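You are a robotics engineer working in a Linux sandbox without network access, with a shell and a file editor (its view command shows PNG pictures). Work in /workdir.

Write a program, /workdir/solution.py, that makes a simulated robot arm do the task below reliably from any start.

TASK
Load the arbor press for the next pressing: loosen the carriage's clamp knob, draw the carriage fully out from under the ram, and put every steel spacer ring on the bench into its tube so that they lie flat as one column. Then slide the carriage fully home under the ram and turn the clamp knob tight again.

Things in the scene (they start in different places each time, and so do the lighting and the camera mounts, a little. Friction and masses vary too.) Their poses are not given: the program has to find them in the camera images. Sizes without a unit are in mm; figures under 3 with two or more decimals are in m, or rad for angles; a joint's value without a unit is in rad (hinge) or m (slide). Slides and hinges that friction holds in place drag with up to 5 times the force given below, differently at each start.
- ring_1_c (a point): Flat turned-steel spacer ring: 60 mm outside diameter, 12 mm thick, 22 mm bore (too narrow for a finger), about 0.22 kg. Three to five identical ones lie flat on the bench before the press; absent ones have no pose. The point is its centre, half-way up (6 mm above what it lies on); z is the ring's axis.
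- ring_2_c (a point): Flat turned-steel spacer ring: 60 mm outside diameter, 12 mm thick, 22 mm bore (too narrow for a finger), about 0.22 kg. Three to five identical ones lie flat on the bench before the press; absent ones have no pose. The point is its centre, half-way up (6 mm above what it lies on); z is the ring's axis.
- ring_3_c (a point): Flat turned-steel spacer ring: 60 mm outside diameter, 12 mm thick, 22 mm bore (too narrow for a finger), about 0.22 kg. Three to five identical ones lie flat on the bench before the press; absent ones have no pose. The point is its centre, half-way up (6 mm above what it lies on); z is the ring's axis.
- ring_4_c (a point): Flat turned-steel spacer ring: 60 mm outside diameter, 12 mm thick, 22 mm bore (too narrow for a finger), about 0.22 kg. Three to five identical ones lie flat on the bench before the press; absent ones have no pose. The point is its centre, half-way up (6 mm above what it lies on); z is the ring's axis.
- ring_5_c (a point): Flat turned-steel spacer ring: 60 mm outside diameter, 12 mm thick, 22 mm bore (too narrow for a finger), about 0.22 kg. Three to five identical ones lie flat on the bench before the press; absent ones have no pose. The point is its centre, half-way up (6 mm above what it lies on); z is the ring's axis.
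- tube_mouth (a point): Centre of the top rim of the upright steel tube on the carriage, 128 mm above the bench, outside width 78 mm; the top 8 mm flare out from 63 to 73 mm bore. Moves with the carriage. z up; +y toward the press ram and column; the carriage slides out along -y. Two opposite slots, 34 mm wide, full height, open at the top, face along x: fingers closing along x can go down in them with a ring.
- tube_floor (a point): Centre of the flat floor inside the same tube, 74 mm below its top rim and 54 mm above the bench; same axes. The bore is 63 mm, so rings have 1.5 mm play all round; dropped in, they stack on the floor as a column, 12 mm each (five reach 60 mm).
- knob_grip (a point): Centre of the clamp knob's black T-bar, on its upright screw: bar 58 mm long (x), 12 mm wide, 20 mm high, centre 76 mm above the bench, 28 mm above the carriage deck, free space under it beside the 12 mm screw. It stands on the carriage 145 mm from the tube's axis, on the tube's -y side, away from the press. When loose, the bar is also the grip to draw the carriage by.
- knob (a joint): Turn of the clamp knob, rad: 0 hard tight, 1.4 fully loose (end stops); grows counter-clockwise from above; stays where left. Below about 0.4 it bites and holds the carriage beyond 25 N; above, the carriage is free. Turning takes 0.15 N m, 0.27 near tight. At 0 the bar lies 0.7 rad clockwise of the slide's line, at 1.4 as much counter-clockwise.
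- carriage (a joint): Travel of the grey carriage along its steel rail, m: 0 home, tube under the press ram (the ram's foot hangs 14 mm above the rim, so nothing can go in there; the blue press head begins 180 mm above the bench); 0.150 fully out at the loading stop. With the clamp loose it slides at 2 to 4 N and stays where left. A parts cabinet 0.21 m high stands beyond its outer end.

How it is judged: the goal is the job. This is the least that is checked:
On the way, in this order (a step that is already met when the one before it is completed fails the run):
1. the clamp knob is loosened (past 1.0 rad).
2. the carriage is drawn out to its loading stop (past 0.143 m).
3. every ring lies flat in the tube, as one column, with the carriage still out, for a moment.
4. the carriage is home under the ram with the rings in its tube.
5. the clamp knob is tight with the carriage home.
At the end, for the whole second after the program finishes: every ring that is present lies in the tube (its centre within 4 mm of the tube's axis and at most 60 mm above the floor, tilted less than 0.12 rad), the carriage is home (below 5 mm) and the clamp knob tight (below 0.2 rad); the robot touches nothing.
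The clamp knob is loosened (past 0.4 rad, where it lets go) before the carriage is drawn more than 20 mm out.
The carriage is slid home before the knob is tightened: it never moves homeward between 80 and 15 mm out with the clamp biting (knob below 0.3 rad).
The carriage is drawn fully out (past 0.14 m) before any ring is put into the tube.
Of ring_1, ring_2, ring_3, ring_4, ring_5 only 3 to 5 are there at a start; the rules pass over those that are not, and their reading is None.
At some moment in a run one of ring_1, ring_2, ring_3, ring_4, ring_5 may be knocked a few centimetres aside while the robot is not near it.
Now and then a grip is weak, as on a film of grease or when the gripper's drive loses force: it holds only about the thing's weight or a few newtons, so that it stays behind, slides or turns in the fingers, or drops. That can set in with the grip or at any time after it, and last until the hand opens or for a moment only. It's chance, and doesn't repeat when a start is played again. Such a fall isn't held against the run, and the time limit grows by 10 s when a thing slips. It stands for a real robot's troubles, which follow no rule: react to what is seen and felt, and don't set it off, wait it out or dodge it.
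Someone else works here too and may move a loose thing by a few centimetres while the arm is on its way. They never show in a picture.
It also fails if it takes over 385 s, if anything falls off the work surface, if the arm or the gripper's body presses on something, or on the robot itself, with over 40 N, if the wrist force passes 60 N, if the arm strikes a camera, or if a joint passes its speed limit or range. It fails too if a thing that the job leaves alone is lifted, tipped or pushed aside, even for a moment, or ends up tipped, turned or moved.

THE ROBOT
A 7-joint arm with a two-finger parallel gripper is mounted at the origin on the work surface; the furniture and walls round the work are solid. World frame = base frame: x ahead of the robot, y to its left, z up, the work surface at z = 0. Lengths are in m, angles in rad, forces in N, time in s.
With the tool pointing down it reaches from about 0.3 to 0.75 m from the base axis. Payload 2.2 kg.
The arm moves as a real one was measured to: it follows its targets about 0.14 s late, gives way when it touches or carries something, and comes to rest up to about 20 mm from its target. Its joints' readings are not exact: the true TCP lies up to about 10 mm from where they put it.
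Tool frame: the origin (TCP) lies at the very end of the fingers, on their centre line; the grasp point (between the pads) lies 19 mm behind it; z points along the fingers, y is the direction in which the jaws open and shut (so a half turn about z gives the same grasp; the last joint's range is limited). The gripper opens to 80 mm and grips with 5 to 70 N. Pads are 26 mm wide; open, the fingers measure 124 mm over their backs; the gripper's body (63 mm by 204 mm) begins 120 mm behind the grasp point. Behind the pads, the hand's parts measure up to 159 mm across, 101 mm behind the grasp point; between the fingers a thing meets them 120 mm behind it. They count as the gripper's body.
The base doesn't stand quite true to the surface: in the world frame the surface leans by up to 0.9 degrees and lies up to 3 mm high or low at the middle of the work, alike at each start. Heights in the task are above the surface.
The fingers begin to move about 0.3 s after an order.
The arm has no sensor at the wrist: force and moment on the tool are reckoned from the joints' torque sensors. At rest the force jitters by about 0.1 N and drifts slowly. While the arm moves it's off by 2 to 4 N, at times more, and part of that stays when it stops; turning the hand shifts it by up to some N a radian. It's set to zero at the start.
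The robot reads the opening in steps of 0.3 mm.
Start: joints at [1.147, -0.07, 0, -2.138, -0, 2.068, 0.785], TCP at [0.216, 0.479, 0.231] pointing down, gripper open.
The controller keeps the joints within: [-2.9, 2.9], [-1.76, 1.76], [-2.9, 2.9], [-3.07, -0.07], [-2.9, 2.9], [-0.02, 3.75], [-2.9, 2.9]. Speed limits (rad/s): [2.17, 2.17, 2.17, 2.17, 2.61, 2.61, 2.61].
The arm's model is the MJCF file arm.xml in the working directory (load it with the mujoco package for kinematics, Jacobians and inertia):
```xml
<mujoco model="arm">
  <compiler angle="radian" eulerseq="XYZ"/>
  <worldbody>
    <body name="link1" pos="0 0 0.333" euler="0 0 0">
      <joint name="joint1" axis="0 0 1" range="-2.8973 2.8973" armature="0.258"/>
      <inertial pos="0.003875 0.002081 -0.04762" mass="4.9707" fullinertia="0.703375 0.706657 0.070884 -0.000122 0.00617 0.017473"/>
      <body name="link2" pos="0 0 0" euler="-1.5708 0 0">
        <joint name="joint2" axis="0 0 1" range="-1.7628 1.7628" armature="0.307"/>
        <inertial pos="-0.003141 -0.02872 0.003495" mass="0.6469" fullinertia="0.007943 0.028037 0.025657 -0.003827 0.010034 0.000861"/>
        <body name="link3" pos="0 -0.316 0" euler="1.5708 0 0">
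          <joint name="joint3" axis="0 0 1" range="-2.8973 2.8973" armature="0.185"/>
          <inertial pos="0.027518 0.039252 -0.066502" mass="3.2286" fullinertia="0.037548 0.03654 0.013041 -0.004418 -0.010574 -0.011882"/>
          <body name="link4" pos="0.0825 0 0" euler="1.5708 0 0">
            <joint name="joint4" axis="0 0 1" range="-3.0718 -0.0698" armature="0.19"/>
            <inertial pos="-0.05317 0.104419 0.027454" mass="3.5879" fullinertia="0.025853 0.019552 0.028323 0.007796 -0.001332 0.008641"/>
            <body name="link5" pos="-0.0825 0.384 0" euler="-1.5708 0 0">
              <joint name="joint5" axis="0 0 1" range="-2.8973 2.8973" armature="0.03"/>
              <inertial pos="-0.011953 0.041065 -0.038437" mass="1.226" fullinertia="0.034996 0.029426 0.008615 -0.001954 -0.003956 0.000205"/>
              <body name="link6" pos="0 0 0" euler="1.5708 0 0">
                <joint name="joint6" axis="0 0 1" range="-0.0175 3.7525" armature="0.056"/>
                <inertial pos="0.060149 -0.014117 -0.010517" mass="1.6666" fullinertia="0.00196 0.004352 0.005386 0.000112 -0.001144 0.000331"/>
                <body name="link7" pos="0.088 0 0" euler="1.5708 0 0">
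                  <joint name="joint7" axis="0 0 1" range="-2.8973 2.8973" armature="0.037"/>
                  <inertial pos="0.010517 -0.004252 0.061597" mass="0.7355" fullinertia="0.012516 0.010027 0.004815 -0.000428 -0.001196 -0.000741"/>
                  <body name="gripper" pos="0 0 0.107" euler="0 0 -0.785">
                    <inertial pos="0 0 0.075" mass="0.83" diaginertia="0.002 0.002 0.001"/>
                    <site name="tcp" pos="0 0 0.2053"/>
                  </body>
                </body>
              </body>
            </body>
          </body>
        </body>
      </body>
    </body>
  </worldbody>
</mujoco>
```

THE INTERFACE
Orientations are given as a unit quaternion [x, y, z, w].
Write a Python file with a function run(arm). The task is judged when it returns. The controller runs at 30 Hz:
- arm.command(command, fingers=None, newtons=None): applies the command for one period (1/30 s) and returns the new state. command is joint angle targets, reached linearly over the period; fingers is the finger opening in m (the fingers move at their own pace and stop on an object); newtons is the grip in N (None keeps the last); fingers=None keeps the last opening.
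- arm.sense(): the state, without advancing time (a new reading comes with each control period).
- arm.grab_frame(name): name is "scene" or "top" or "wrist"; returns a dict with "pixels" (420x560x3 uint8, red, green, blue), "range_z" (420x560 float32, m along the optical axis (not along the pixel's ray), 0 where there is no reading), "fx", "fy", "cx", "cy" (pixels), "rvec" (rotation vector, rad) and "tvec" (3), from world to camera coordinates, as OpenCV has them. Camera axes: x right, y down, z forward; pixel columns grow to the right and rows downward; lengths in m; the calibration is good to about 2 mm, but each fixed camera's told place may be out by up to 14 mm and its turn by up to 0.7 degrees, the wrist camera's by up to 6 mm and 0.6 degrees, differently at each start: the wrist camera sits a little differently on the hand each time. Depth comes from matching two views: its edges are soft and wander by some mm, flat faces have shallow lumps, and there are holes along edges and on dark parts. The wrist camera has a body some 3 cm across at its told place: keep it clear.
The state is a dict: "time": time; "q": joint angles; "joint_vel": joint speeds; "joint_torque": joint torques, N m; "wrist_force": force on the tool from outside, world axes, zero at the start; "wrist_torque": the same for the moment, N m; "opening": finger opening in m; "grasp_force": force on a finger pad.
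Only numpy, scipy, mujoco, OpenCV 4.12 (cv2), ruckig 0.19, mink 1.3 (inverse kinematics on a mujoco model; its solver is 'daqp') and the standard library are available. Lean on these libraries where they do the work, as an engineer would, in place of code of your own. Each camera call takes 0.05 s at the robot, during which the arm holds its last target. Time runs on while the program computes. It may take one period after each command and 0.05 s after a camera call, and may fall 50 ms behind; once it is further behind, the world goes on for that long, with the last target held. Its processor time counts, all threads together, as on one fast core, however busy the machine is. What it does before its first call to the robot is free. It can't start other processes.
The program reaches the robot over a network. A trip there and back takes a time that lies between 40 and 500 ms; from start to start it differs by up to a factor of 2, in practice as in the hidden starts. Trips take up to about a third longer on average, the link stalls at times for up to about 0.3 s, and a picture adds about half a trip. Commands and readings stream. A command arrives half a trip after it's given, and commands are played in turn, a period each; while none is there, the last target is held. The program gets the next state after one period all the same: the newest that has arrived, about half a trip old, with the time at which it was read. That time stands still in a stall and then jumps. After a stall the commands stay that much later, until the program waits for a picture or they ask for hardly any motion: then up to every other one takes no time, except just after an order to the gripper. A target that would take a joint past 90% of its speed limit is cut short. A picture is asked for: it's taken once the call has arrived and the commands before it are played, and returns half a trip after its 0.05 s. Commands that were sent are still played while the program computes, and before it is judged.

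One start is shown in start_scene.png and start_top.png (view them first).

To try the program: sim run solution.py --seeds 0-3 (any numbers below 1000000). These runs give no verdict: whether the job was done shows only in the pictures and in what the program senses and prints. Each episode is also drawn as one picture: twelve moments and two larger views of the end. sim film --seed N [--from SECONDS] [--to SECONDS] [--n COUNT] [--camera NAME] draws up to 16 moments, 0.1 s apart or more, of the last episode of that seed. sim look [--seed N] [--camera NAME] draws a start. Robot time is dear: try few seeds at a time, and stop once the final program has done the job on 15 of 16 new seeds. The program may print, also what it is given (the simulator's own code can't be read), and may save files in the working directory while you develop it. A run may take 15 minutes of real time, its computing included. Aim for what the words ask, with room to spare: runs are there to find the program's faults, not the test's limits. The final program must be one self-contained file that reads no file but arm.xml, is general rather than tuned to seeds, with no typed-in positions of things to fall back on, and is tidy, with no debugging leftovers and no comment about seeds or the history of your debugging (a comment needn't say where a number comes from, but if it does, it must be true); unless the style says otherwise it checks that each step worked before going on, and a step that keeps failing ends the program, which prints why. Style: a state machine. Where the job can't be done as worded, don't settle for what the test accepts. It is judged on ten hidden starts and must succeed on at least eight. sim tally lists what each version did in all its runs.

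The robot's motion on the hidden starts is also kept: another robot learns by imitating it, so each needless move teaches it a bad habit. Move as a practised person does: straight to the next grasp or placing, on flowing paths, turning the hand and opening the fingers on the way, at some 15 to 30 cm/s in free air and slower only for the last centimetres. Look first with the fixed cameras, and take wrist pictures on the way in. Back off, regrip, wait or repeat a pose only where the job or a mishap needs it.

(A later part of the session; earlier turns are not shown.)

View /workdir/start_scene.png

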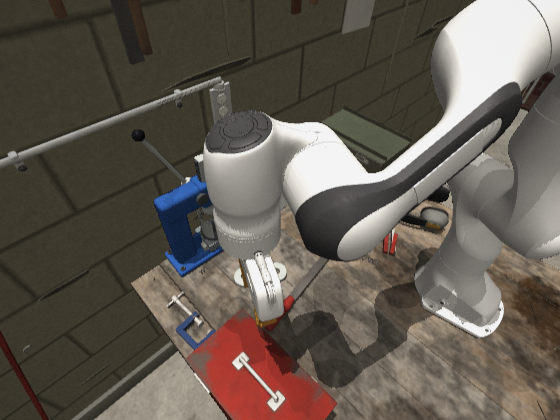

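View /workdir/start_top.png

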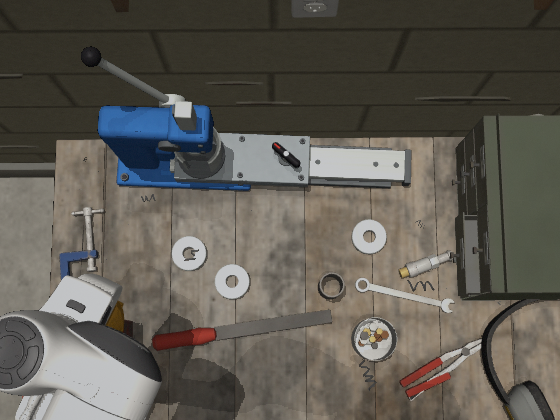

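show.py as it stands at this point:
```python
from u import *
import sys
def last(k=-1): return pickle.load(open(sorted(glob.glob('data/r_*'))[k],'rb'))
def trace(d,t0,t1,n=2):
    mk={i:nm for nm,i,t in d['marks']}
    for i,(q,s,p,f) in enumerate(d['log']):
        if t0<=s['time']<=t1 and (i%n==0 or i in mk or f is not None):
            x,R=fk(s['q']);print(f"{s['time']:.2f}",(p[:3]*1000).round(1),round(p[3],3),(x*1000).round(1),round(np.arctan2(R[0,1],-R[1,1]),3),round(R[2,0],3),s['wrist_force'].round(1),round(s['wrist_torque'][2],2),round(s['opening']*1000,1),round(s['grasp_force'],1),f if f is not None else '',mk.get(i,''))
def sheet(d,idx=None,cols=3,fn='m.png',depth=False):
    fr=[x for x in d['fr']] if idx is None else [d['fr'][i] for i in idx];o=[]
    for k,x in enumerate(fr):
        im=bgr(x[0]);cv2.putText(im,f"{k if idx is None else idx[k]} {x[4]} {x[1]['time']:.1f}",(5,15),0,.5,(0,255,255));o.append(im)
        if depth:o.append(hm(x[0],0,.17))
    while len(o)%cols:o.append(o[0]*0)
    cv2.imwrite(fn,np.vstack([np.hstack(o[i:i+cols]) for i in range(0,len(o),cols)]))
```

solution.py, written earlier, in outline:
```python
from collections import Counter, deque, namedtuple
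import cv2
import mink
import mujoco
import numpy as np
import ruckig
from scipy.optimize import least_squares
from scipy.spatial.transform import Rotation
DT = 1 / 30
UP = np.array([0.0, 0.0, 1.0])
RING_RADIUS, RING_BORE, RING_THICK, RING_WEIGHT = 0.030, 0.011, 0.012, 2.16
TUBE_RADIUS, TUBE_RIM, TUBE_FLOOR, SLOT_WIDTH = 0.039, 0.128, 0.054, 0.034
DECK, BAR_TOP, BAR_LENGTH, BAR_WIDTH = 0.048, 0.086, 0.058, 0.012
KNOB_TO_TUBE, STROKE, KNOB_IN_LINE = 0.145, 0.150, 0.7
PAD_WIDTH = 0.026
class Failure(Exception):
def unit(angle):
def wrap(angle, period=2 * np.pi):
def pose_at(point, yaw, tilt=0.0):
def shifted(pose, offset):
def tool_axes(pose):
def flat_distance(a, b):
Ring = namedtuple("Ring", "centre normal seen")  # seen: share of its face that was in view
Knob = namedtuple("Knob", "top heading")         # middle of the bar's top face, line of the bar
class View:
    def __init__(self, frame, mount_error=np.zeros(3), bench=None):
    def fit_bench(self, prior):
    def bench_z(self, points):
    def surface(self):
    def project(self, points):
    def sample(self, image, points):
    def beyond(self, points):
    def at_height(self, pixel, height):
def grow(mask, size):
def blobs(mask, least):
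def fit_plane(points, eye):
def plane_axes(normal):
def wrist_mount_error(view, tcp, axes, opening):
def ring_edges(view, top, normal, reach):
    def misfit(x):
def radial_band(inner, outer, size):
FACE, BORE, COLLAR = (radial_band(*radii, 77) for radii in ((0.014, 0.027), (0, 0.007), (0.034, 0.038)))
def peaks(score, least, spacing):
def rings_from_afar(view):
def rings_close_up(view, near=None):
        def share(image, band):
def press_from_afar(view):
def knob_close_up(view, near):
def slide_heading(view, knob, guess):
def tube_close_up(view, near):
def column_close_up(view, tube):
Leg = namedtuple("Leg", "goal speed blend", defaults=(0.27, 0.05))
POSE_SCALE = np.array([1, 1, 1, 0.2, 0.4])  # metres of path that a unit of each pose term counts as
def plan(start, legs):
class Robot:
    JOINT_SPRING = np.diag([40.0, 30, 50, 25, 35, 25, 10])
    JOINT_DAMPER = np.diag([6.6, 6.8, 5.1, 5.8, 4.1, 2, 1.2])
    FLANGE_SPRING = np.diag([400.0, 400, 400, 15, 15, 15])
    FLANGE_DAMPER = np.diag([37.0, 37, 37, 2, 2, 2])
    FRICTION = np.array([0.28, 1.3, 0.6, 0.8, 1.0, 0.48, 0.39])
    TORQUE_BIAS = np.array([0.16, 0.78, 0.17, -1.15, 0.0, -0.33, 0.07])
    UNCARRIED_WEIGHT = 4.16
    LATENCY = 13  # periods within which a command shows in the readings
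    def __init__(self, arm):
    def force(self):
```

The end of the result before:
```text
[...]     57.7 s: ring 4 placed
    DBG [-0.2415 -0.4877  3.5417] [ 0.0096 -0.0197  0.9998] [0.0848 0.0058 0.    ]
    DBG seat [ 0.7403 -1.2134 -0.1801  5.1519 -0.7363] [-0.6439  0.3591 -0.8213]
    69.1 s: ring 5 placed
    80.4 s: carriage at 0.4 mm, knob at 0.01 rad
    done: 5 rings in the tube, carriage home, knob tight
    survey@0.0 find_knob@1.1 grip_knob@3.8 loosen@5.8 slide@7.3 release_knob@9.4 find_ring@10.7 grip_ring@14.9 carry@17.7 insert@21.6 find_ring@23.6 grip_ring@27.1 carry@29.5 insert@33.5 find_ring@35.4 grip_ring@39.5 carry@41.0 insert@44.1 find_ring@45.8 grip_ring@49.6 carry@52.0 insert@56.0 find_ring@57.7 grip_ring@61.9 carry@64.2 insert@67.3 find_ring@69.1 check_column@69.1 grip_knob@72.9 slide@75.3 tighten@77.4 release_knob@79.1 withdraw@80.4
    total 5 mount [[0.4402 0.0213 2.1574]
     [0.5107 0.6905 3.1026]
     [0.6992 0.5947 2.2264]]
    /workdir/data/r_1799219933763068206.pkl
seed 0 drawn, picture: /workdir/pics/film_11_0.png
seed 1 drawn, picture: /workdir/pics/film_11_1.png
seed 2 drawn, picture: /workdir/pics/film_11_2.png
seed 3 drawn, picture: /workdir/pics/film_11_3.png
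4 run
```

```bash
cd /workdir; cat >> show.py <<'E'
def get(k): return pickle.load(open(glob.glob(f'data/r_*{k}.pkl')[0],'rb'))
def mapimg(d,k=2.5):
    H=d['map'];im=cv2.resize(cv2.applyColorMap(np.clip(H[::-1,::-1]/.35*255,0,255).astype('u1'),cv2.COLORMAP_TURBO),None,fx=k,fy=k,interpolation=0)
    P=np.array([l[2] for l in d['log']]);cv2.polylines(im,[(np.c_[559-(P[:,1]+.4)/.002,399-P[:,0]/.002]*k).astype('i4')],0,(255,255,255));return im
E
python -c "
from show import *
from solution import *
d=get('640136');trace(d,23.7,25.3,2);print();trace(d,40.6,41.9,1)
for d in (d,get('369714')):
  for i in (2,3,4):
    f,s,_,_,_,tube,me=d['fr'][i];v=View(f,np.median(me,0))
    for r in rings_close_up(v):print(i,r)
d=get('369714');trace(d,15.6,16.8,2);print();trace(d,57.1,60.8,3);print();trace(d,32.6,33.8,1)
d3=get('068206');trace(d3,10.7,22,10)
cv2.imwrite('m2.png',mapimg(d3))
sheet(get('640136'),[3,4,7,8,9,10])
"
```

View /workdir/m.png

View /workdir/m2.png

```text
23.74 [412.  251.9   8.5] 1.489 [413.3 250.8   9.7] 1.491 -0.002 [-2.7 -0.4 -0.3] 0.06 73.0 0.0  
23.81 [412.  251.9   8.5] 1.489 [413.4 250.9   9.6] 1.491 -0.002 [-2.8 -0.4  0.3] 0.06 73.0 0.0  
23.89 [412.  251.9   8.5] 1.489 [413.5 251.    9.6] 1.491 -0.002 [-2.7 -0.4 -0. ] 0.06 69.0 0.0  
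23.96 [412.  251.9   8.5] 1.489 [413.5 251.    9.5] 1.491 -0.002 [-2.6 -0.3  0.1] 0.07 63.0 0.0  
24.02 [412.  251.9   8.5] 1.489 [413.5 251.1   9.4] 1.491 -0.002 [-2.5 -0.2  0.3] 0.04 57.4 11.3  
24.06 [412.  251.9   8.5] 1.489 [413.5 251.1   9.4] 1.491 -0.002 [-2.8 -0.7  0.5] 0.07 55.8 50.0  carry
24.06 [412.  251.9   8.8] 1.489 [413.5 251.1   9.4] 1.491 -0.002 [-2.8 -0.7  0.5] 0.07 55.8 50.0  
24.06 [412.  251.9  11.2] 1.489 [413.5 251.1   9.4] 1.491 -0.002 [-2.8 -0.7  0.5] 0.07 55.8 50.0  
24.06 [412.  251.9  17.4] 1.489 [413.5 251.1   9.4] 1.491 -0.002 [-2.8 -0.7  0.5] 0.07 55.8 50.0  
24.34 [412.  251.9  26.6] 1.489 [413.5 251.1   9.4] 1.491 -0.002 [-2.6 -0.8  0. ] 0.06 56.8 10.4  
24.38 [412.  251.9  36.8] 1.489 [413.5 251.1   9.4] 1.491 -0.002 [-2.6 -0.7 -0.1] 0.07 56.8 10.4  
24.45 [412.2 251.9  46.4] 1.489 [413.5 251.1   9.4] 1.491 -0.002 [-2.4 -0.6 -0.1] 0.07 56.8 10.4  
24.50 [413.1 251.7  54.8] 1.489 [413.5 251.1   9.4] 1.491 -0.002 [-2.5 -0.7  0. ] 0.07 56.8 10.4  
24.58 [415.6 251.1  62.9] 1.489 [413.7 251.2   9.8] 1.491 -0.002 [-2.5 -0.4 -1.8] 0.06 56.8 10.4  
24.64 [419.8 250.1  72.5] 1.489 [413.8 251.2  12. ] 1.491 -0.002 [-3.  -0.3 -3. ] 0.06 56.2 10.4  
24.76 [425.5 248.8  85.2] 1.489 [414.2 251.5  25.5] 1.49 -0.001 [-3.7  0.6 -2. ] 0.05 40.2 0.0  
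24.82 [431.6 247.4  99. ] 1.489 [414.6 251.6  35.1] 1.49 0.0 [-2.9  0.6 -1.2] 0.02 28.7 0.0  
24.88 [435.9 246.4 108.6] 1.489 [414.8 251.6  45.9] 1.49 0.001 [-3.5  0.3 -0.7] 0.04 15.3 0.0  
24.93 [438.1 245.9 113.5] 1.489 [414.9 251.7  52. ] 1.49 0.001 [-3.3  0.3 -0.6] 0.03 7.2 0.0  
24.96 [438.5 245.8 114.2] 1.489 [415.3 251.8  56.6] 1.49 0.001 [-3.5  0.3 -1. ] 0.04 3.7 0.0 0.073 look_for_dropped
24.99 [438.5 245.8 114.3] 1.489 [415.9 252.   60.9] 1.491 0.001 [-2.9 -0.1 -1.2] 0.03 1.9 0.0  
25.09 [438.5 245.8 115.4] 1.489 [420.  252.1  74.8] 1.492 0.001 [-3.3  0.6 -2.7] 0.03 0.3 0.0  
25.13 [438.5 245.8 118.7] 1.489 [422.9 251.8  82.1] 1.493 0.001 [-2.9  0.6 -2.9] 0.02 0.3 0.0  
25.20 [438.5 245.8 122.5] 1.489 [428.7 250.8  95.8] 1.494 0.001 [-2.9  0.7 -1. ] 0.01 0.3 0.0  
25.30 [438.5 245.8 124.9] 1.489 [435.9 249.  112.6] 1.494 0.0 [-2.5  0.4  0.6] 0.02 0.3 0.0  

40.61 [552.1 218.5 143.2] 1.489 [554.4 219.5 151.4] 1.496 -0.006 [-2.8  0.7 -3.6] 0.02 51.8 50.0  
40.64 [552.2 218.5 141.3] 1.489 [554.4 219.4 151.4] 1.495 -0.006 [-2.9  0.8 -3.6] 0.01 51.8 50.0  
40.67 [552.2 218.4 139.2] 1.489 [554.4 219.4 151.4] 1.495 -0.006 [-3.   0.9 -3.5] 0.0 51.8 50.0  
40.71 [552.2 218.4 136.9] 1.489 [554.4 219.4 151.3] 1.495 -0.006 [-3.1  0.8 -3.3] 0.01 51.8 50.0  
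40.73 [552.2 218.4 134.6] 1.489 [554.4 219.4 151.3] 1.496 -0.006 [-2.9  1.  -3.2] 0.01 51.8 50.0  
40.76 [552.2 218.4 132. ] 1.489 [554.3 219.4 151. ] 1.496 -0.006 [-2.9  1.  -2.9] 0.0 51.8 50.0  
40.79 [552.2 218.4 129.2] 1.489 [554.3 219.2 150.4] 1.496 -0.006 [-2.9  1.1 -2.7] -0.01 51.8 50.0  
40.83 [552.2 218.4 126.2] 1.489 [554.5 219.  149.4] 1.496 -0.007 [-2.8  1.2 -3. ] -0.01 51.8 50.0  
40.92 [552.2 218.4 122.9] 1.489 [554.9 218.5 145.5] 1.496 -0.006 [-3.   1.  -2.2] 0.0 51.8 50.0  
40.95 [552.2 218.4 119.4] 1.489 [555.  218.3 143.8] 1.496 -0.007 [-3.3  0.9 -2.5] 0.0 51.8 50.0  
40.98 [552.2 218.4 115.6] 1.489 [554.9 218.3 142.1] 1.496 -0.007 [-3.   0.8 -2.4] -0.01 51.8 50.0  
41.02 [552.2 218.4 111.7] 1.489 [554.9 218.2 140.3] 1.496 -0.007 [-2.9  0.7 -2. ] 0.01 51.8 50.0  
41.08 [552.2 218.4 107.7] 1.489 [554.9 218.2 137. ] 1.496 -0.007 [-3.   1.1 -2.1] -0.01 51.8 50.0  
41.11 [552.2 218.4 103.7] 1.489 [554.9 218.3 135. ] 1.496 -0.007 [-2.6  1.  -2. ] 0.0 51.8 50.0  
41.14 [552.2 218.4  99.7] 1.489 [554.9 218.3 132.8] 1.496 -0.007 [-2.4  0.9 -1.7] -0.01 51.8 50.0  
41.15 [552.2 218.4  95.9] 1.489 [554.9 218.3 132.1] 1.496 -0.007 [-2.5  0.9 -1.8] 0.01 51.8 50.0  
41.18 [552.2 218.4  92.6] 1.489 [554.9 218.3 129.6] 1.496 -0.007 [-4.   2.3  1.2] -0.02 51.8 50.0  
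41.22 [552.2 218.4  89.9] 1.489 [554.8 218.7 127.4] 1.496 -0.006 [-5.5  2.1  6.5] -0.01 51.8 50.0  
41.25 [552.2 218.4  88.2] 1.489 [554.4 218.8 125.2] 1.497 -0.007 [-3.4  2.1 -1.4] -0.01 51.8 50.0  
41.27 [552.2 218.4  87.5] 1.489 [554.2 218.7 123.2] 1.497 -0.007 [-3.   1.8 -1.1] -0.02 51.8 50.0  
41.31 [552.2 218.4  87.2] 1.489 [554.  218.7 120. ] 1.497 -0.007 [-2.5  1.  -1.2] 0.02 51.8 50.0  
41.34 [552.2 218.4  87. ] 1.489 [553.9 218.6 116.2] 1.497 -0.006 [-2.   1.4 -2.2] 0.0 51.8 50.0  
41.40 [552.2 218.4  87. ] 1.489 [553.8 218.6 109. ] 1.497 -0.006 [-2.5  0.9 -2. ] 0.01 51.8 50.0  
41.43 [552.2 218.4  87. ] 1.489 [553.7 218.6 104.7] 1.497 -0.006 [-2.3  1.4 -2.5] -0.02 51.8 50.0  
41.47 [552.2 218.4  87. ] 1.489 [553.6 218.5 100.4] 1.497 -0.006 [-2.2  1.4 -2.8] -0.02 51.8 50.0  
41.49 [552.2 218.4  87. ] 1.489 [553.5 218.6  97.4] 1.497 -0.006 [-2.9  1.8 -3.4] -0.03 51.8 50.0  
41.52 [552.2 218.4  87.3] 1.489 [553.5 218.5  93.8] 1.497 -0.006 [-3.   1.8 -3.9] -0.04 51.8 50.0  
41.56 [552.2 218.5  88.1] 1.489 [553.5 218.5  91.1] 1.497 -0.006 [-3.   2.2 -3.8] -0.05 51.8 50.0  
41.58 [552.2 218.5  89.7] 1.489 [553.5 218.5  89.7] 1.497 -0.006 [-3.   1.9 -4.1] -0.02 51.8 50.0  
41.62 [552.1 218.5  92.2] 1.489 [553.4 218.5  88.4] 1.497 -0.006 [-3.   2.  -3.4] -0.03 51.8 50.0  
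41.65 [552.1 218.6  95.5] 1.489 [553.4 218.5  87.8] 1.497 -0.006 [-3.3  2.1 -2.7] -0.05 51.8 50.0  
41.68 [552.1 218.7  99.3] 1.489 [553.5 218.5  87.6] 1.497 -0.006 [-3.8  2.4 -1.4] -0.05 51.8 50.0  
41.70 [552.  218.8 103.2] 1.489 [553.5 218.5  87.6] 1.497 -0.006 [-3.6  2.3 -2.1] -0.04 51.8 50.0  
41.73 [552.  218.9 107.2] 1.489 [553.5 218.5  87.6] 1.497 -0.006 [-3.8  2.5 -1.5] -0.03 51.8 50.0  
41.77 [552.  218.9 111.2] 1.489 [553.5 218.5  87.6] 1.497 -0.006 [-3.8  2.5 -1.6] -0.05 51.8 50.0  
41.83 [551.9 219.  115.2] 1.489 [553.6 218.6  88. ] 1.497 -0.006 [-3.4  2.7 -3.7] -0.03 51.8 50.0  
41.86 [551.9 219.1 119.2] 1.489 [553.5 218.6  88.8] 1.497 -0.006 [-3.3  2.1 -4.6] -0.04 51.8 50.0  
41.89 [551.9 219.2 123.2] 1.489 [553.5 218.5  90.5] 1.497 -0.006 [-3.   2.1 -5.1] -0.04 51.8 50.0  
41.90 [551.8 219.3 127.2] 1.489 [553.5 218.5  91. ] 1.497 -0.006 [-2.8  1.7 -5. ] -0.04 51.8 50.0  
2 Ring(centre=array([0.4257, 0.0787, 0.0098]), normal=array([ 0.0017, -0.0194,  0.9998]), seen=np.float32(1.0))
2 Ring(centre=array([0.343 , 0.3101, 0.0151]), normal=array([ 0.0062, -0.0161,  0.9999]), seen=np.float32(0.9982143))
2 Ring(centre=array([0.3889, 0.372 , 0.016 ]), normal=array([ 0.0028, -0.0223,  0.9997]), seen=np.float32(0.99047625))
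2 Ring(centre=array([0.4097, 0.1744, 0.0119]), normal=array([ 0.0164, -0.0181,  0.9997]), seen=np.float32(0.52738094))
3 Ring(centre=array([0.4098, 0.1725, 0.0115]), normal=array([ 0.002 , -0.0097,  1.    ]), seen=np.float32(1.0))
3 Ring(centre=array([0.4258, 0.077 , 0.0104]), normal=array([ 0.0025, -0.0103,  0.9999]), seen=np.float32(1.0))
3 Ring(centre=array([0.5485, 0.0654, 0.0459]), normal=array([ 0.0036, -0.0107,  0.9999]), seen=np.float32(0.67202383))
4 Ring(centre=array([0.425 , 0.0773, 0.0104]), normal=array([ 0.0027, -0.0077,  1.    ]), seen=np.float32(1.0))
4 Ring(centre=array([0.4094, 0.1729, 0.0116]), normal=array([ 0.003 , -0.0068,  1.    ]), seen=np.float32(0.93750006))
2 Ring(centre=array([0.4245, 0.0752, 0.0095]), normal=array([ 0.0006, -0.0166,  0.9999]), seen=np.float32(1.0))
2 Ring(centre=array([0.3991, 0.3774, 0.0137]), normal=array([-0.0067, -0.0238,  0.9997]), seen=np.float32(0.9732143))
2 Ring(centre=array([0.3472, 0.3125, 0.0125]), normal=array([-0.0079, -0.0209,  0.9998]), seen=np.float32(0.8535715))
2 Ring(centre=array([0.405 , 0.1694, 0.0107]), normal=array([-0.0006, -0.0175,  0.9998]), seen=np.float32(0.6976191))
3 Ring(centre=array([0.4215, 0.1596, 0.0112]), normal=array([-0.0044, -0.0155,  0.9999]), seen=np.float32(1.0))
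3 Ring(centre=array([0.4245, 0.0739, 0.0097]), normal=array([-0.007 , -0.0158,  0.9999]), seen=np.float32(1.0))
3 Ring(centre=array([0.5464, 0.0663, 0.0462]), normal=array([-0.0065, -0.0178,  0.9998]), seen=np.float32(0.6732143))
4 Ring(centre=array([0.4215, 0.1601, 0.0112]), normal=array([-0.0092, -0.0176,  0.9998]), seen=np.float32(1.0))
4 Ring(centre=array([0.4245, 0.0745, 0.0096]), normal=array([-0.0049, -0.0208,  0.9998]), seen=np.float32(1.0))
15.62 [424.   73.4   6.4] 1.491 [424.1  73.3   6.3] 1.494 -0.002 [0.2 0.9 1.7] 0.07 73.0 0.0  
15.70 [424.   73.4   6.4] 1.491 [424.2  73.3   6.3] 1.494 -0.002 [0.1 0.8 1.5] 0.07 70.2 0.0  
15.77 [424.   73.4   6.4] 1.491 [424.3  73.3   6.3] 1.494 -0.002 [0.1 0.9 1.5] 0.06 64.6 0.0  
15.83 [424.   73.4   6.4] 1.491 [424.3  73.3   6.3] 1.494 -0.002 [0.5 0.7 1.3] 0.08 58.0 4.3  
15.89 [424.   73.4   6.4] 1.491 [424.4  73.3   6.3] 1.494 -0.002 [-0.2  1.   1.6] 0.07 55.8 50.0  carry
15.96 [424.   73.4   6.8] 1.491 [424.4  73.3   6.3] 1.494 -0.002 [-0.1  1.1  1.7] 0.07 55.8 50.0  
16.02 [424.   73.4   9.2] 1.491 [424.3  73.3   6.3] 1.494 -0.002 [0.  0.9 1.6] 0.07 54.0 37.6  
16.08 [424.   73.4  15.2] 1.491 [424.4  73.3   6.3] 1.494 -0.002 [-0.2  1.   1.6] 0.07 57.4 7.5  
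16.15 [424.   73.4  23.9] 1.491 [424.4  73.3   6.3] 1.494 -0.002 [-0.1  1.   1.6] 0.07 57.4 6.5  
16.22 [424.   73.5  33.3] 1.491 [424.4  73.3   6.3] 1.494 -0.002 [-0.1  0.9  1.6] 0.07 57.4 6.4  
16.28 [424.5  74.   42. ] 1.491 [424.5  73.3   6.6] 1.494 -0.002 [-0.2  1.  -0.1] 0.06 57.4 6.4  
16.36 [426.2  76.1  49.5] 1.491 [424.7  73.4   9.7] 1.494 -0.002 [-0.4  1.  -1.6] 0.08 57.1 6.4  
16.43 [429.7  80.3  56.9] 1.491 [425.   73.3  16.6] 1.494 -0.002 [ 0.5  1.  -1.4] 0.08 51.2 0.0  
16.48 [434.9  86.4  66.1] 1.491 [425.7  73.4  25.1] 1.494 -0.001 [ 0.9  0.3 -0.2] 0.04 39.3 0.0  
16.55 [440.   92.6  75.2] 1.491 [426.3  73.4  35.2] 1.494 -0.001 [0.9 0.1 0.2] 0.03 26.2 0.0  
16.62 [443.4  96.7  81.2] 1.491 [427.1  73.9  45.8] 1.494 -0.001 [-0.9  0.1 -0.2] 0.04 11.2 0.0  
16.69 [444.7  98.2  83.5] 1.491 [429.3  76.   53.9] 1.494 -0.001 [-0.5 -1.2 -0.8] -0.02 2.8 0.0 0.073 look_for_dropped
16.76 [444.7  98.2  83.9] 1.491 [433.2  80.4  62. ] 1.493 -0.001 [-1.1 -2.1 -1.6] -0.1 0.6 0.0  
16.79 [444.7  98.2  86.3] 1.491 [435.8  83.5  66.6] 1.493 -0.001 [-0.7 -1.8 -1.8] -0.08 0.3 0.0  
16.79 [444.7  98.2  92.4] 1.491 [435.8  83.5  66.6] 1.493 -0.001 [-0.7 -1.8 -1.8] -0.08 0.3 0.0  

57.18 [418.9 161.2  76.9] 2.291 [418.  161.2  75.8] 2.298 -0.004 [ 0.4  0.8 -0.2] 0.03 73.0 0.0 0.073 grip_ring
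57.21 [418.9 161.2  76.9] 2.291 [418.  161.2  75.8] 2.298 -0.004 [ 0.4  0.8 -0.1] 0.03 73.0 0.0  
57.33 [418.9 161.2  76.8] 2.278 [418.  161.2  75.8] 2.298 -0.004 [ 0.5  0.8 -0.2] 0.02 73.0 0.0  
57.42 [419.  161.1  76.3] 2.224 [418.  161.2  75.8] 2.298 -0.004 [0.3 0.7 0. ] 0.03 73.0 0.0  
57.51 [419.  161.   75.6] 2.139 [418.  161.2  75.8] 2.298 -0.004 [0.5 0.8 0. ] 0.02 73.0 0.0  
57.59 [419.1 160.9  74.9] 2.049 [418.1 161.1  75.8] 2.296 -0.004 [ 0.3  0.7 -0.1] 0.04 73.0 0.0  
57.73 [419.2 160.8  74.1] 1.96 [418.1 161.   75.6] 2.236 -0.003 [0.3 0.9 0.2] 0.07 73.0 0.0  
57.79 [419.2 160.7  73.4] 1.87 [418.1 161.   75.3] 2.189 -0.003 [0.6 1.3 0.7] 0.08 73.0 0.0  
57.91 [419.3 160.6  72.6] 1.78 [418.1 161.   74.6] 2.082 -0.003 [0.2 0.7 0.9] 0.05 73.0 0.0  
58.00 [419.4 160.6  71.9] 1.69 [418.2 161.   74. ] 1.998 -0.003 [-1.4  0.4  0.6] 0.07 73.0 0.0  
58.10 [419.5 160.5  71.1] 1.6 [418.3 160.9  73.4] 1.907 -0.003 [-0.7  1.5  0.5] 0.12 73.0 0.0  
58.20 [419.5 160.4  70.4] 1.51 [418.4 160.7  72.7] 1.816 -0.003 [-0.6  0.8  0.3] 0.07 73.0 0.0  
58.32 [419.6 160.3  69.6] 1.42 [418.5 160.6  71.9] 1.716 -0.003 [-0.6 -0.2 -0.2] -0.0 73.0 0.0  
58.42 [419.7 160.2  68.9] 1.33 [418.6 160.4  71.2] 1.625 -0.003 [ 0.3  0.2 -0. ] 0.02 73.0 0.0  
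58.48 [419.8 160.1  68.1] 1.24 [418.7 160.3  70.8] 1.573 -0.003 [0.  0.1 0.2] 0.0 73.0 0.0  
58.57 [419.8 160.   67.4] 1.156 [418.8 160.2  70.2] 1.499 -0.003 [0.  0.4 0.9] 0.03 73.0 0.0  
58.67 [419.9 159.9  66.6] 1.104 [418.9 160.   69.5] 1.409 -0.003 [0.2 0.8 0.9] 0.06 73.0 0.0  
58.79 [419.9 159.9  61.5] 1.092 [419.  159.9  68.6] 1.296 -0.003 [-0.5  0.1  0.4] -0.01 73.0 0.0  
58.84 [419.9 159.9  48.7] 1.091 [419.1 159.9  68.2] 1.251 -0.003 [-0.3  0.5  0.1] 0.02 73.0 0.0  
59.02 [419.9 159.9  33.1] 1.091 [419.2 159.7  67. ] 1.112 -0.003 [ 0.1 -0.4  0.1] -0.04 73.0 0.0  
59.12 [419.9 159.9  18.1] 1.091 [419.4 159.6  64.1] 1.088 -0.003 [0.2 0.1 1. ] -0.01 73.0 0.0 0.0 
59.20 [419.9 159.9   9.4] 1.091 [419.5 159.6  57.5] 1.086 -0.004 [-0.1  0.5  0.8] 0.03 73.0 0.0  
59.30 [419.9 159.9   7.4] 1.091 [419.7 159.6  43.4] 1.086 -0.004 [-0.5  0.2  1.3] -0.01 73.0 0.0  
59.36 [419.9 159.9   7.4] 1.091 [419.8 159.6  34.2] 1.086 -0.005 [ 0.3 -0.1  0.7] 0.01 73.0 0.0  
59.46 [419.9 159.9   7.4] 1.091 [420.  159.7  19. ] 1.085 -0.004 [ 0.7 -1.  -0.6] -0.04 73.0 0.0  
59.61 [419.9 159.9   7.4] 1.091 [420.2 159.7   7.3] 1.085 -0.003 [ 0.4 -1.4 -0.3] -0.08 73.0 0.0  
59.72 [419.9 159.9   7.4] 1.091 [420.6 159.9   6.9] 1.085 -0.002 [-0.  -1.2  0.5] -0.08 73.0 0.0  
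59.82 [419.9 159.9   7.4] 1.091 [420.7 159.9   6.9] 1.085 -0.002 [ 0.3 -1.2  0.5] -0.07 66.8 0.0  
59.91 [419.9 159.9   7.4] 1.091 [420.7 159.9   6.9] 1.085 -0.002 [-0.3 -1.1  0.6] -0.09 58.0 4.5  
59.99 [419.9 159.9   7.4] 1.091 [420.7 159.9   6.9] 1.085 -0.002 [-0.1 -0.9  0.4] -0.08 52.7 50.0  carry
60.02 [419.9 159.9   7.4] 1.091 [420.7 159.9   6.9] 1.085 -0.002 [ 0.  -0.9  0.2] -0.09 52.7 50.0  
60.11 [419.9 159.9  10.2] 1.091 [420.7 159.9   6.9] 1.085 -0.002 [ 0.3 -1.5  0.9] -0.07 56.8 9.3  
60.23 [419.9 159.9  20.9] 1.091 [420.7 159.9   6.9] 1.085 -0.002 [ 0.2 -1.4  0.7] -0.08 57.7 5.7  
60.33 [419.9 159.9  40.1] 1.091 [420.8 159.9   7. ] 1.085 -0.002 [-0.4 -1.3 -0.4] -0.07 57.7 5.7  
60.39 [419.9 159.9  63.3] 1.091 [421.1 160.1   8.6] 1.085 -0.001 [-0.2 -1.2 -0.9] -0.06 57.4 5.7  
60.48 [419.9 159.9  83.4] 1.091 [421.8 160.3  13.5] 1.085 0.0 [-0.  -0.7 -1.9] -0.05 56.5 5.7  
60.63 [421.2 160.6  96.6] 1.096 [422.7 160.5  35.3] 1.084 0.003 [ 0.3 -0.7 -1.2] -0.04 28.4 0.0  
60.73 [423.6 161.7 103. ] 1.103 [422.7 160.3  58. ] 1.084 0.005 [ 0.1 -0.4 -1.3] -0.02 8.4 0.0  
60.73 [424.2 162.1 104.3] 1.105 [422.7 160.3  58. ] 1.084 0.005 [ 0.1 -0.4 -1.3] -0.02 8.4 0.0 0.073 look_for_dropped
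60.76 [424.2 162.1 104.3] 1.105 [422.6 160.3  63.8] 1.084 0.005 [ 0.8 -0.7 -0.7] 0.01 5.0 0.0  

32.62 [546.8 220.6 132.3] 1.491 [549.1 216.7 156.1] 1.496 -0.006 [-0.6  0.7 -1.9] 0.04 52.1 50.0  
32.67 [546.8 220.6 129.5] 1.491 [549.1 216.7 154.4] 1.496 -0.006 [-0.2  0.7 -2.1] 0.06 52.1 50.0  
32.70 [546.8 220.6 126.4] 1.491 [549.1 216.7 152.8] 1.496 -0.006 [-0.3  0.9 -2.2] 0.05 52.1 50.0  
32.73 [546.8 220.6 123.2] 1.491 [549.1 216.6 151.2] 1.496 -0.006 [-0.2  0.7 -2.1] 0.06 52.1 50.0  
32.77 [546.8 220.6 119.7] 1.491 [549.  216.6 149.1] 1.496 -0.006 [-0.1  0.5 -1.7] 0.03 52.1 50.0  
32.81 [546.8 220.6 115.9] 1.491 [549.  216.5 147.3] 1.496 -0.006 [ 0.1  0.5 -2.1] 0.03 52.1 50.0  
32.84 [546.8 220.6 111.9] 1.491 [549.  216.6 145.5] 1.496 -0.006 [-0.2  1.  -2. ] 0.06 52.1 50.0  
32.88 [546.8 220.6 107.9] 1.491 [549.1 216.6 143.6] 1.496 -0.006 [ 0.   0.6 -1.7] 0.05 52.1 50.0  
32.90 [546.8 220.6 103.9] 1.491 [549.1 216.6 142.1] 1.497 -0.006 [ 0.2  0.8 -1.9] 0.06 52.1 50.0  
32.93 [546.8 220.6  99.9] 1.491 [549.1 216.6 140. ] 1.497 -0.006 [ 0.1  0.6 -1.6] 0.04 52.1 50.0  
32.97 [546.8 220.6  95.9] 1.491 [549.1 216.6 137.7] 1.497 -0.006 [-0.2  0.6 -1.4] 0.04 52.1 50.0  
33.01 [546.8 220.6  91.9] 1.491 [549.2 216.7 134.4] 1.497 -0.006 [ 0.1  0.2 -1.4] 0.03 52.1 50.0  
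33.04 [546.8 220.6  87.9] 1.491 [549.1 216.9 131.7] 1.497 -0.006 [-3.8  5.2  5. ] -0.03 52.4 50.0  
33.08 [546.8 220.6  84.1] 1.491 [548.6 218.  129.4] 1.499 -0.005 [-3.3  4.7  4.1] -0.01 52.4 50.0  
33.11 [546.8 220.6  80.8] 1.491 [548.  219.3 127.1] 1.501 -0.005 [-3.9  3.   7.3] -0.05 52.4 50.0  
33.14 [546.8 220.6  78.2] 1.491 [548.  220.2 124.9] 1.502 -0.004 [-1.   1.4 -0.4] 0.01 52.4 50.0  
33.17 [546.8 220.6  76.8] 1.491 [548.2 220.3 122. ] 1.502 -0.003 [-1.9  1.9 -0.4] -0.03 52.4 50.0  
33.21 [546.8 220.6  76. ] 1.491 [547.9 220.1 118.2] 1.502 -0.003 [-1.1  0.7 -1. ] -0.03 52.1 50.0  
33.22 [546.8 220.6  75.6] 1.491 [547.9 220.1 117.2] 1.502 -0.003 [-1.2  0.6 -0.9] -0.04 52.1 50.0  
33.24 [546.8 220.6  75.4] 1.491 [547.7 220.  114.1] 1.502 -0.003 [-1.3  0.5 -0.8] -0.06 52.1 50.0  
33.27 [546.8 220.6  75.3] 1.491 [547.4 219.8 109.5] 1.502 -0.004 [-1.5  0.5 -0.9] -0.04 52.1 50.0  
33.31 [546.8 220.6  75.3] 1.491 [547.3 219.8 104.7] 1.502 -0.004 [-1.1  1.3 -1.2] -0.04 52.1 50.0  
33.38 [546.8 220.6  75.4] 1.491 [547.4 219.9  94. ] 1.502 -0.003 [-1.4  2.2 -2.2] -0.04 52.1 50.0  
33.42 [546.8 220.6  75.7] 1.491 [547.5 219.9  89.7] 1.502 -0.003 [-1.4  2.7 -2.9] -0.02 52.1 50.0  
33.45 [546.8 220.6  76.5] 1.491 [547.5 220.   86. ] 1.502 -0.003 [-1.5  2.9 -3.3] -0.03 52.1 50.0  
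33.47 [546.8 220.7  78.1] 1.491 [547.5 220.   84.5] 1.502 -0.003 [-1.5  3.3 -3.7] -0.02 52.1 50.0  
33.50 [546.7 220.7  80.6] 1.491 [547.5 220.   82.3] 1.502 -0.004 [-1.9  3.6 -3.1] -0.0 52.1 50.0  
33.53 [546.7 220.7  83.9] 1.491 [547.5 220.   80.9] 1.502 -0.004 [-2.1  3.6 -2.5] 0.02 52.1 50.0  
33.58 [546.7 220.8  87.6] 1.491 [547.5 220.   80. ] 1.502 -0.004 [-2.2  3.6 -2.1] -0.01 52.1 50.0  
33.62 [546.7 220.8  91.6] 1.491 [547.5 220.   79.8] 1.502 -0.004 [-2.2  3.5 -1.6] 0.0 52.1 50.0  
33.65 [546.7 220.9  95.6] 1.491 [547.5 220.   79.8] 1.502 -0.004 [-2.2  3.3 -1.2] -0.01 52.1 50.0  
33.67 [546.7 220.9  99.6] 1.491 [547.5 220.   79.8] 1.502 -0.004 [-2.1  3.3 -1.8] -0.0 52.1 50.0  
33.69 [546.7 220.9 103.6] 1.491 [547.5 220.   79.8] 1.502 -0.004 [-2.3  3.3 -1.5] -0.01 52.1 50.0  
33.73 [546.7 221.  107.6] 1.491 [547.4 220.   79.8] 1.502 -0.004 [-2.2  3.3 -1.5] -0.01 52.1 50.0  
33.76 [546.7 221.  111.6] 1.491 [547.5 220.   80. ] 1.502 -0.004 [-2.2  3.1 -2.6] -0.01 52.1 50.0  
10.86 [552.3  70.2  68.1] 2.166 [553.   71.4  69.3] 2.163 0.173 [-1.7  0.2 -1.2] 0.08 59.9 0.0 0.073 find_ring
10.96 [552.3  70.2  69.3] 2.166 [553.   71.5  69.3] 2.163 0.173 [-2.   0.2 -1.1] 0.07 59.9 0.0  
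11.27 [552.3  70.2 127.3] 2.166 [553.   71.5  69.8] 2.163 0.173 [-1.9  0.1 -2.4] 0.09 59.9 0.0  
11.64 [552.3  70.2 208.6] 2.166 [552.6  71.8 135.2] 2.166 0.167 [-1.5  0.  -1.6] 0.07 72.4 0.0  
11.96 [552.3  70.2 262.9] 2.166 [552.5  71.8 210.2] 2.167 0.166 [-0.5  0.5 -1.2] 0.02 73.0 0.0  
12.27 [547.2  76.6 335.5] 2.153 [553.   71.6 258.8] 2.167 0.167 [-0.6 -0.5 -2.5] 0.04 73.0 0.0  
12.63 [503.4 132.8 341.5] 2.043 [546.3  77.9 336.1] 2.149 0.163 [-0.1 -1.4 -1.2] 0.06 73.0 0.0  
12.92 [452.3 198.2 341.5] 1.915 [508.2 124.2 340.8] 2.052 0.12 [-0.4 -0.5 -1.9] 0.05 73.0 0.0  
13.29 [409.3 253.4 332.6] 1.807 [451.3 198.6 340.9] 1.907 0.05 [-1.3 -0.6 -2.2] 0.05 73.0 0.0  
13.63 [404.8 259.1 255.3] 1.796 [408.3 254.6 330.1] 1.8 0.001 [-0.2  1.8 -0.2] -0.02 73.0 0.0  
13.94 [404.8 259.1 165.3] 1.796 [403.4 257.6 263.2] 1.792 -0.002 [-1.1  0.4 -0.2] 0.03 73.0 0.0  
14.27 [404.8 259.1  88.6] 1.796 [403.7 257.9 175.5] 1.792 -0.002 [-1.3 -0.2 -1.3] 0.05 73.0 0.0  
14.93 [404.8 259.1  80. ] 1.796 [405.4 259.   80.2] 1.793 0.0 [-2.4  0.2 -1.3] 0.1 73.0 0.0 0.073 grip_ring
15.18 [404.8 259.1  80. ] 1.794 [405.4 259.   80.2] 1.793 0.0 [-2.4  0.1 -1.4] 0.09 73.0 0.0  
15.53 [404.6 259.3  77.9] 1.584 [405.4 259.   80.2] 1.792 0.0 [-2.4  0.2 -1.4] 0.1 73.0 0.0  
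15.85 [404.2 259.5  74.9] 1.284 [404.9 258.7  78.6] 1.603 0.0 [-0.2 -0.3 -0.5] 0.01 73.0 0.0  
16.21 [403.8 259.8  71.9] 0.984 [404.5 258.4  75.4] 1.282 -0.0 [-0.4 -1.  -0.3] -0.01 73.0 0.0  
16.51 [403.6 260.   64.7] 0.796 [404.2 258.3  72.5] 1.012 -0.001 [-0.6 -1.  -0.2] -0.02 73.0 0.0  
16.85 [403.6 260.   20.4] 0.796 [404.  258.2  66.8] 0.794 -0.001 [-1.1 -1.1 -0.2] -0.02 73.0 0.0 0.0 
16.88 [403.6 260.   16.5] 0.796 [404.  258.1  64.1] 0.793 -0.002 [-1.1 -1.   0.2] -0.03 73.0 0.0  
17.22 [403.6 260.    9.4] 0.796 [403.8 258.3  15.6] 0.793 -0.003 [ 0.8  0.2 -1.1] -0.01 73.0 0.0  
17.52 [403.6 260.    9.4] 0.796 [404.2 258.9   9. ] 0.794 -0.001 [ 0.5 -0.  -0.2] -0.0 66.8 0.0  
17.69 [403.6 260.    9.4] 0.796 [404.2 258.9   9. ] 0.794 -0.001 [ 0.3 -0.1 -0.3] -0.02 55.8 50.0  carry
17.89 [403.6 260.   18.3] 0.796 [404.2 258.9   9. ] 0.794 -0.001 [ 0.4 -0.1 -0.3] -0.02 55.8 50.0  
18.20 [403.6 260.   95.5] 0.796 [404.3 259.   23.1] 0.794 -0.001 [ 1.3 -1.4 -5.3] -0.07 55.8 50.0  
18.55 [403.6 260.  183.2] 0.796 [404.  258.7 102.3] 0.794 0.007 [ 0.9 -1.1 -4.3] -0.05 55.8 50.0  
18.86 [403.6 260.  235. ] 0.796 [404.5 259.1 174.2] 0.794 0.001 [ 0.4  0.3 -3.6] 0.0 55.8 50.0  
19.19 [405.4 259.4 314.9] 0.806 [405.1 259.6 228.5] 0.794 -0.001 [-0.4 -1.3 -5.9] -0.05 55.8 50.0  
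19.47 [448.5 246.6 329.4] 1.043 [405.6 260.  296.7] 0.794 -0.001 [ 0.  -1.1 -3.2] -0.05 55.8 50.0  
19.88 [507.7 229.  329.4] 1.37 [446.6 248.4 329.7] 1.052 -0.003 [ 0.2  0.5 -2.9] 0.0 55.8 50.0  
20.23 [547.6 217.1 310.4] 1.59 [508.5 229.  330.6] 1.388 -0.002 [-2.2 -0.1 -3.3] 0.07 55.8 50.0  
20.55 [548.6 216.8 225.3] 1.596 [547.1 216.7 312.3] 1.596 -0.002 [ 0.4 -0.6 -1.6] 0.04 55.8 50.0  
20.88 [548.6 216.8 154.9] 1.596 [547.6 216.3 227.3] 1.601 -0.003 [ 0.1 -0.2 -3.5] -0.02 55.8 50.0  
21.61 [548.6 216.8 150.3] 1.596 [549.1 216.8 151.2] 1.601 -0.001 [-1.  -0.9 -2.4] 0.03 55.8 50.0  insert
21.69 [548.6 216.7 149.2] 1.596 [549.1 216.8 151.2] 1.601 -0.001 [-0.9 -0.8 -2.3] 0.04 55.8 50.0
```

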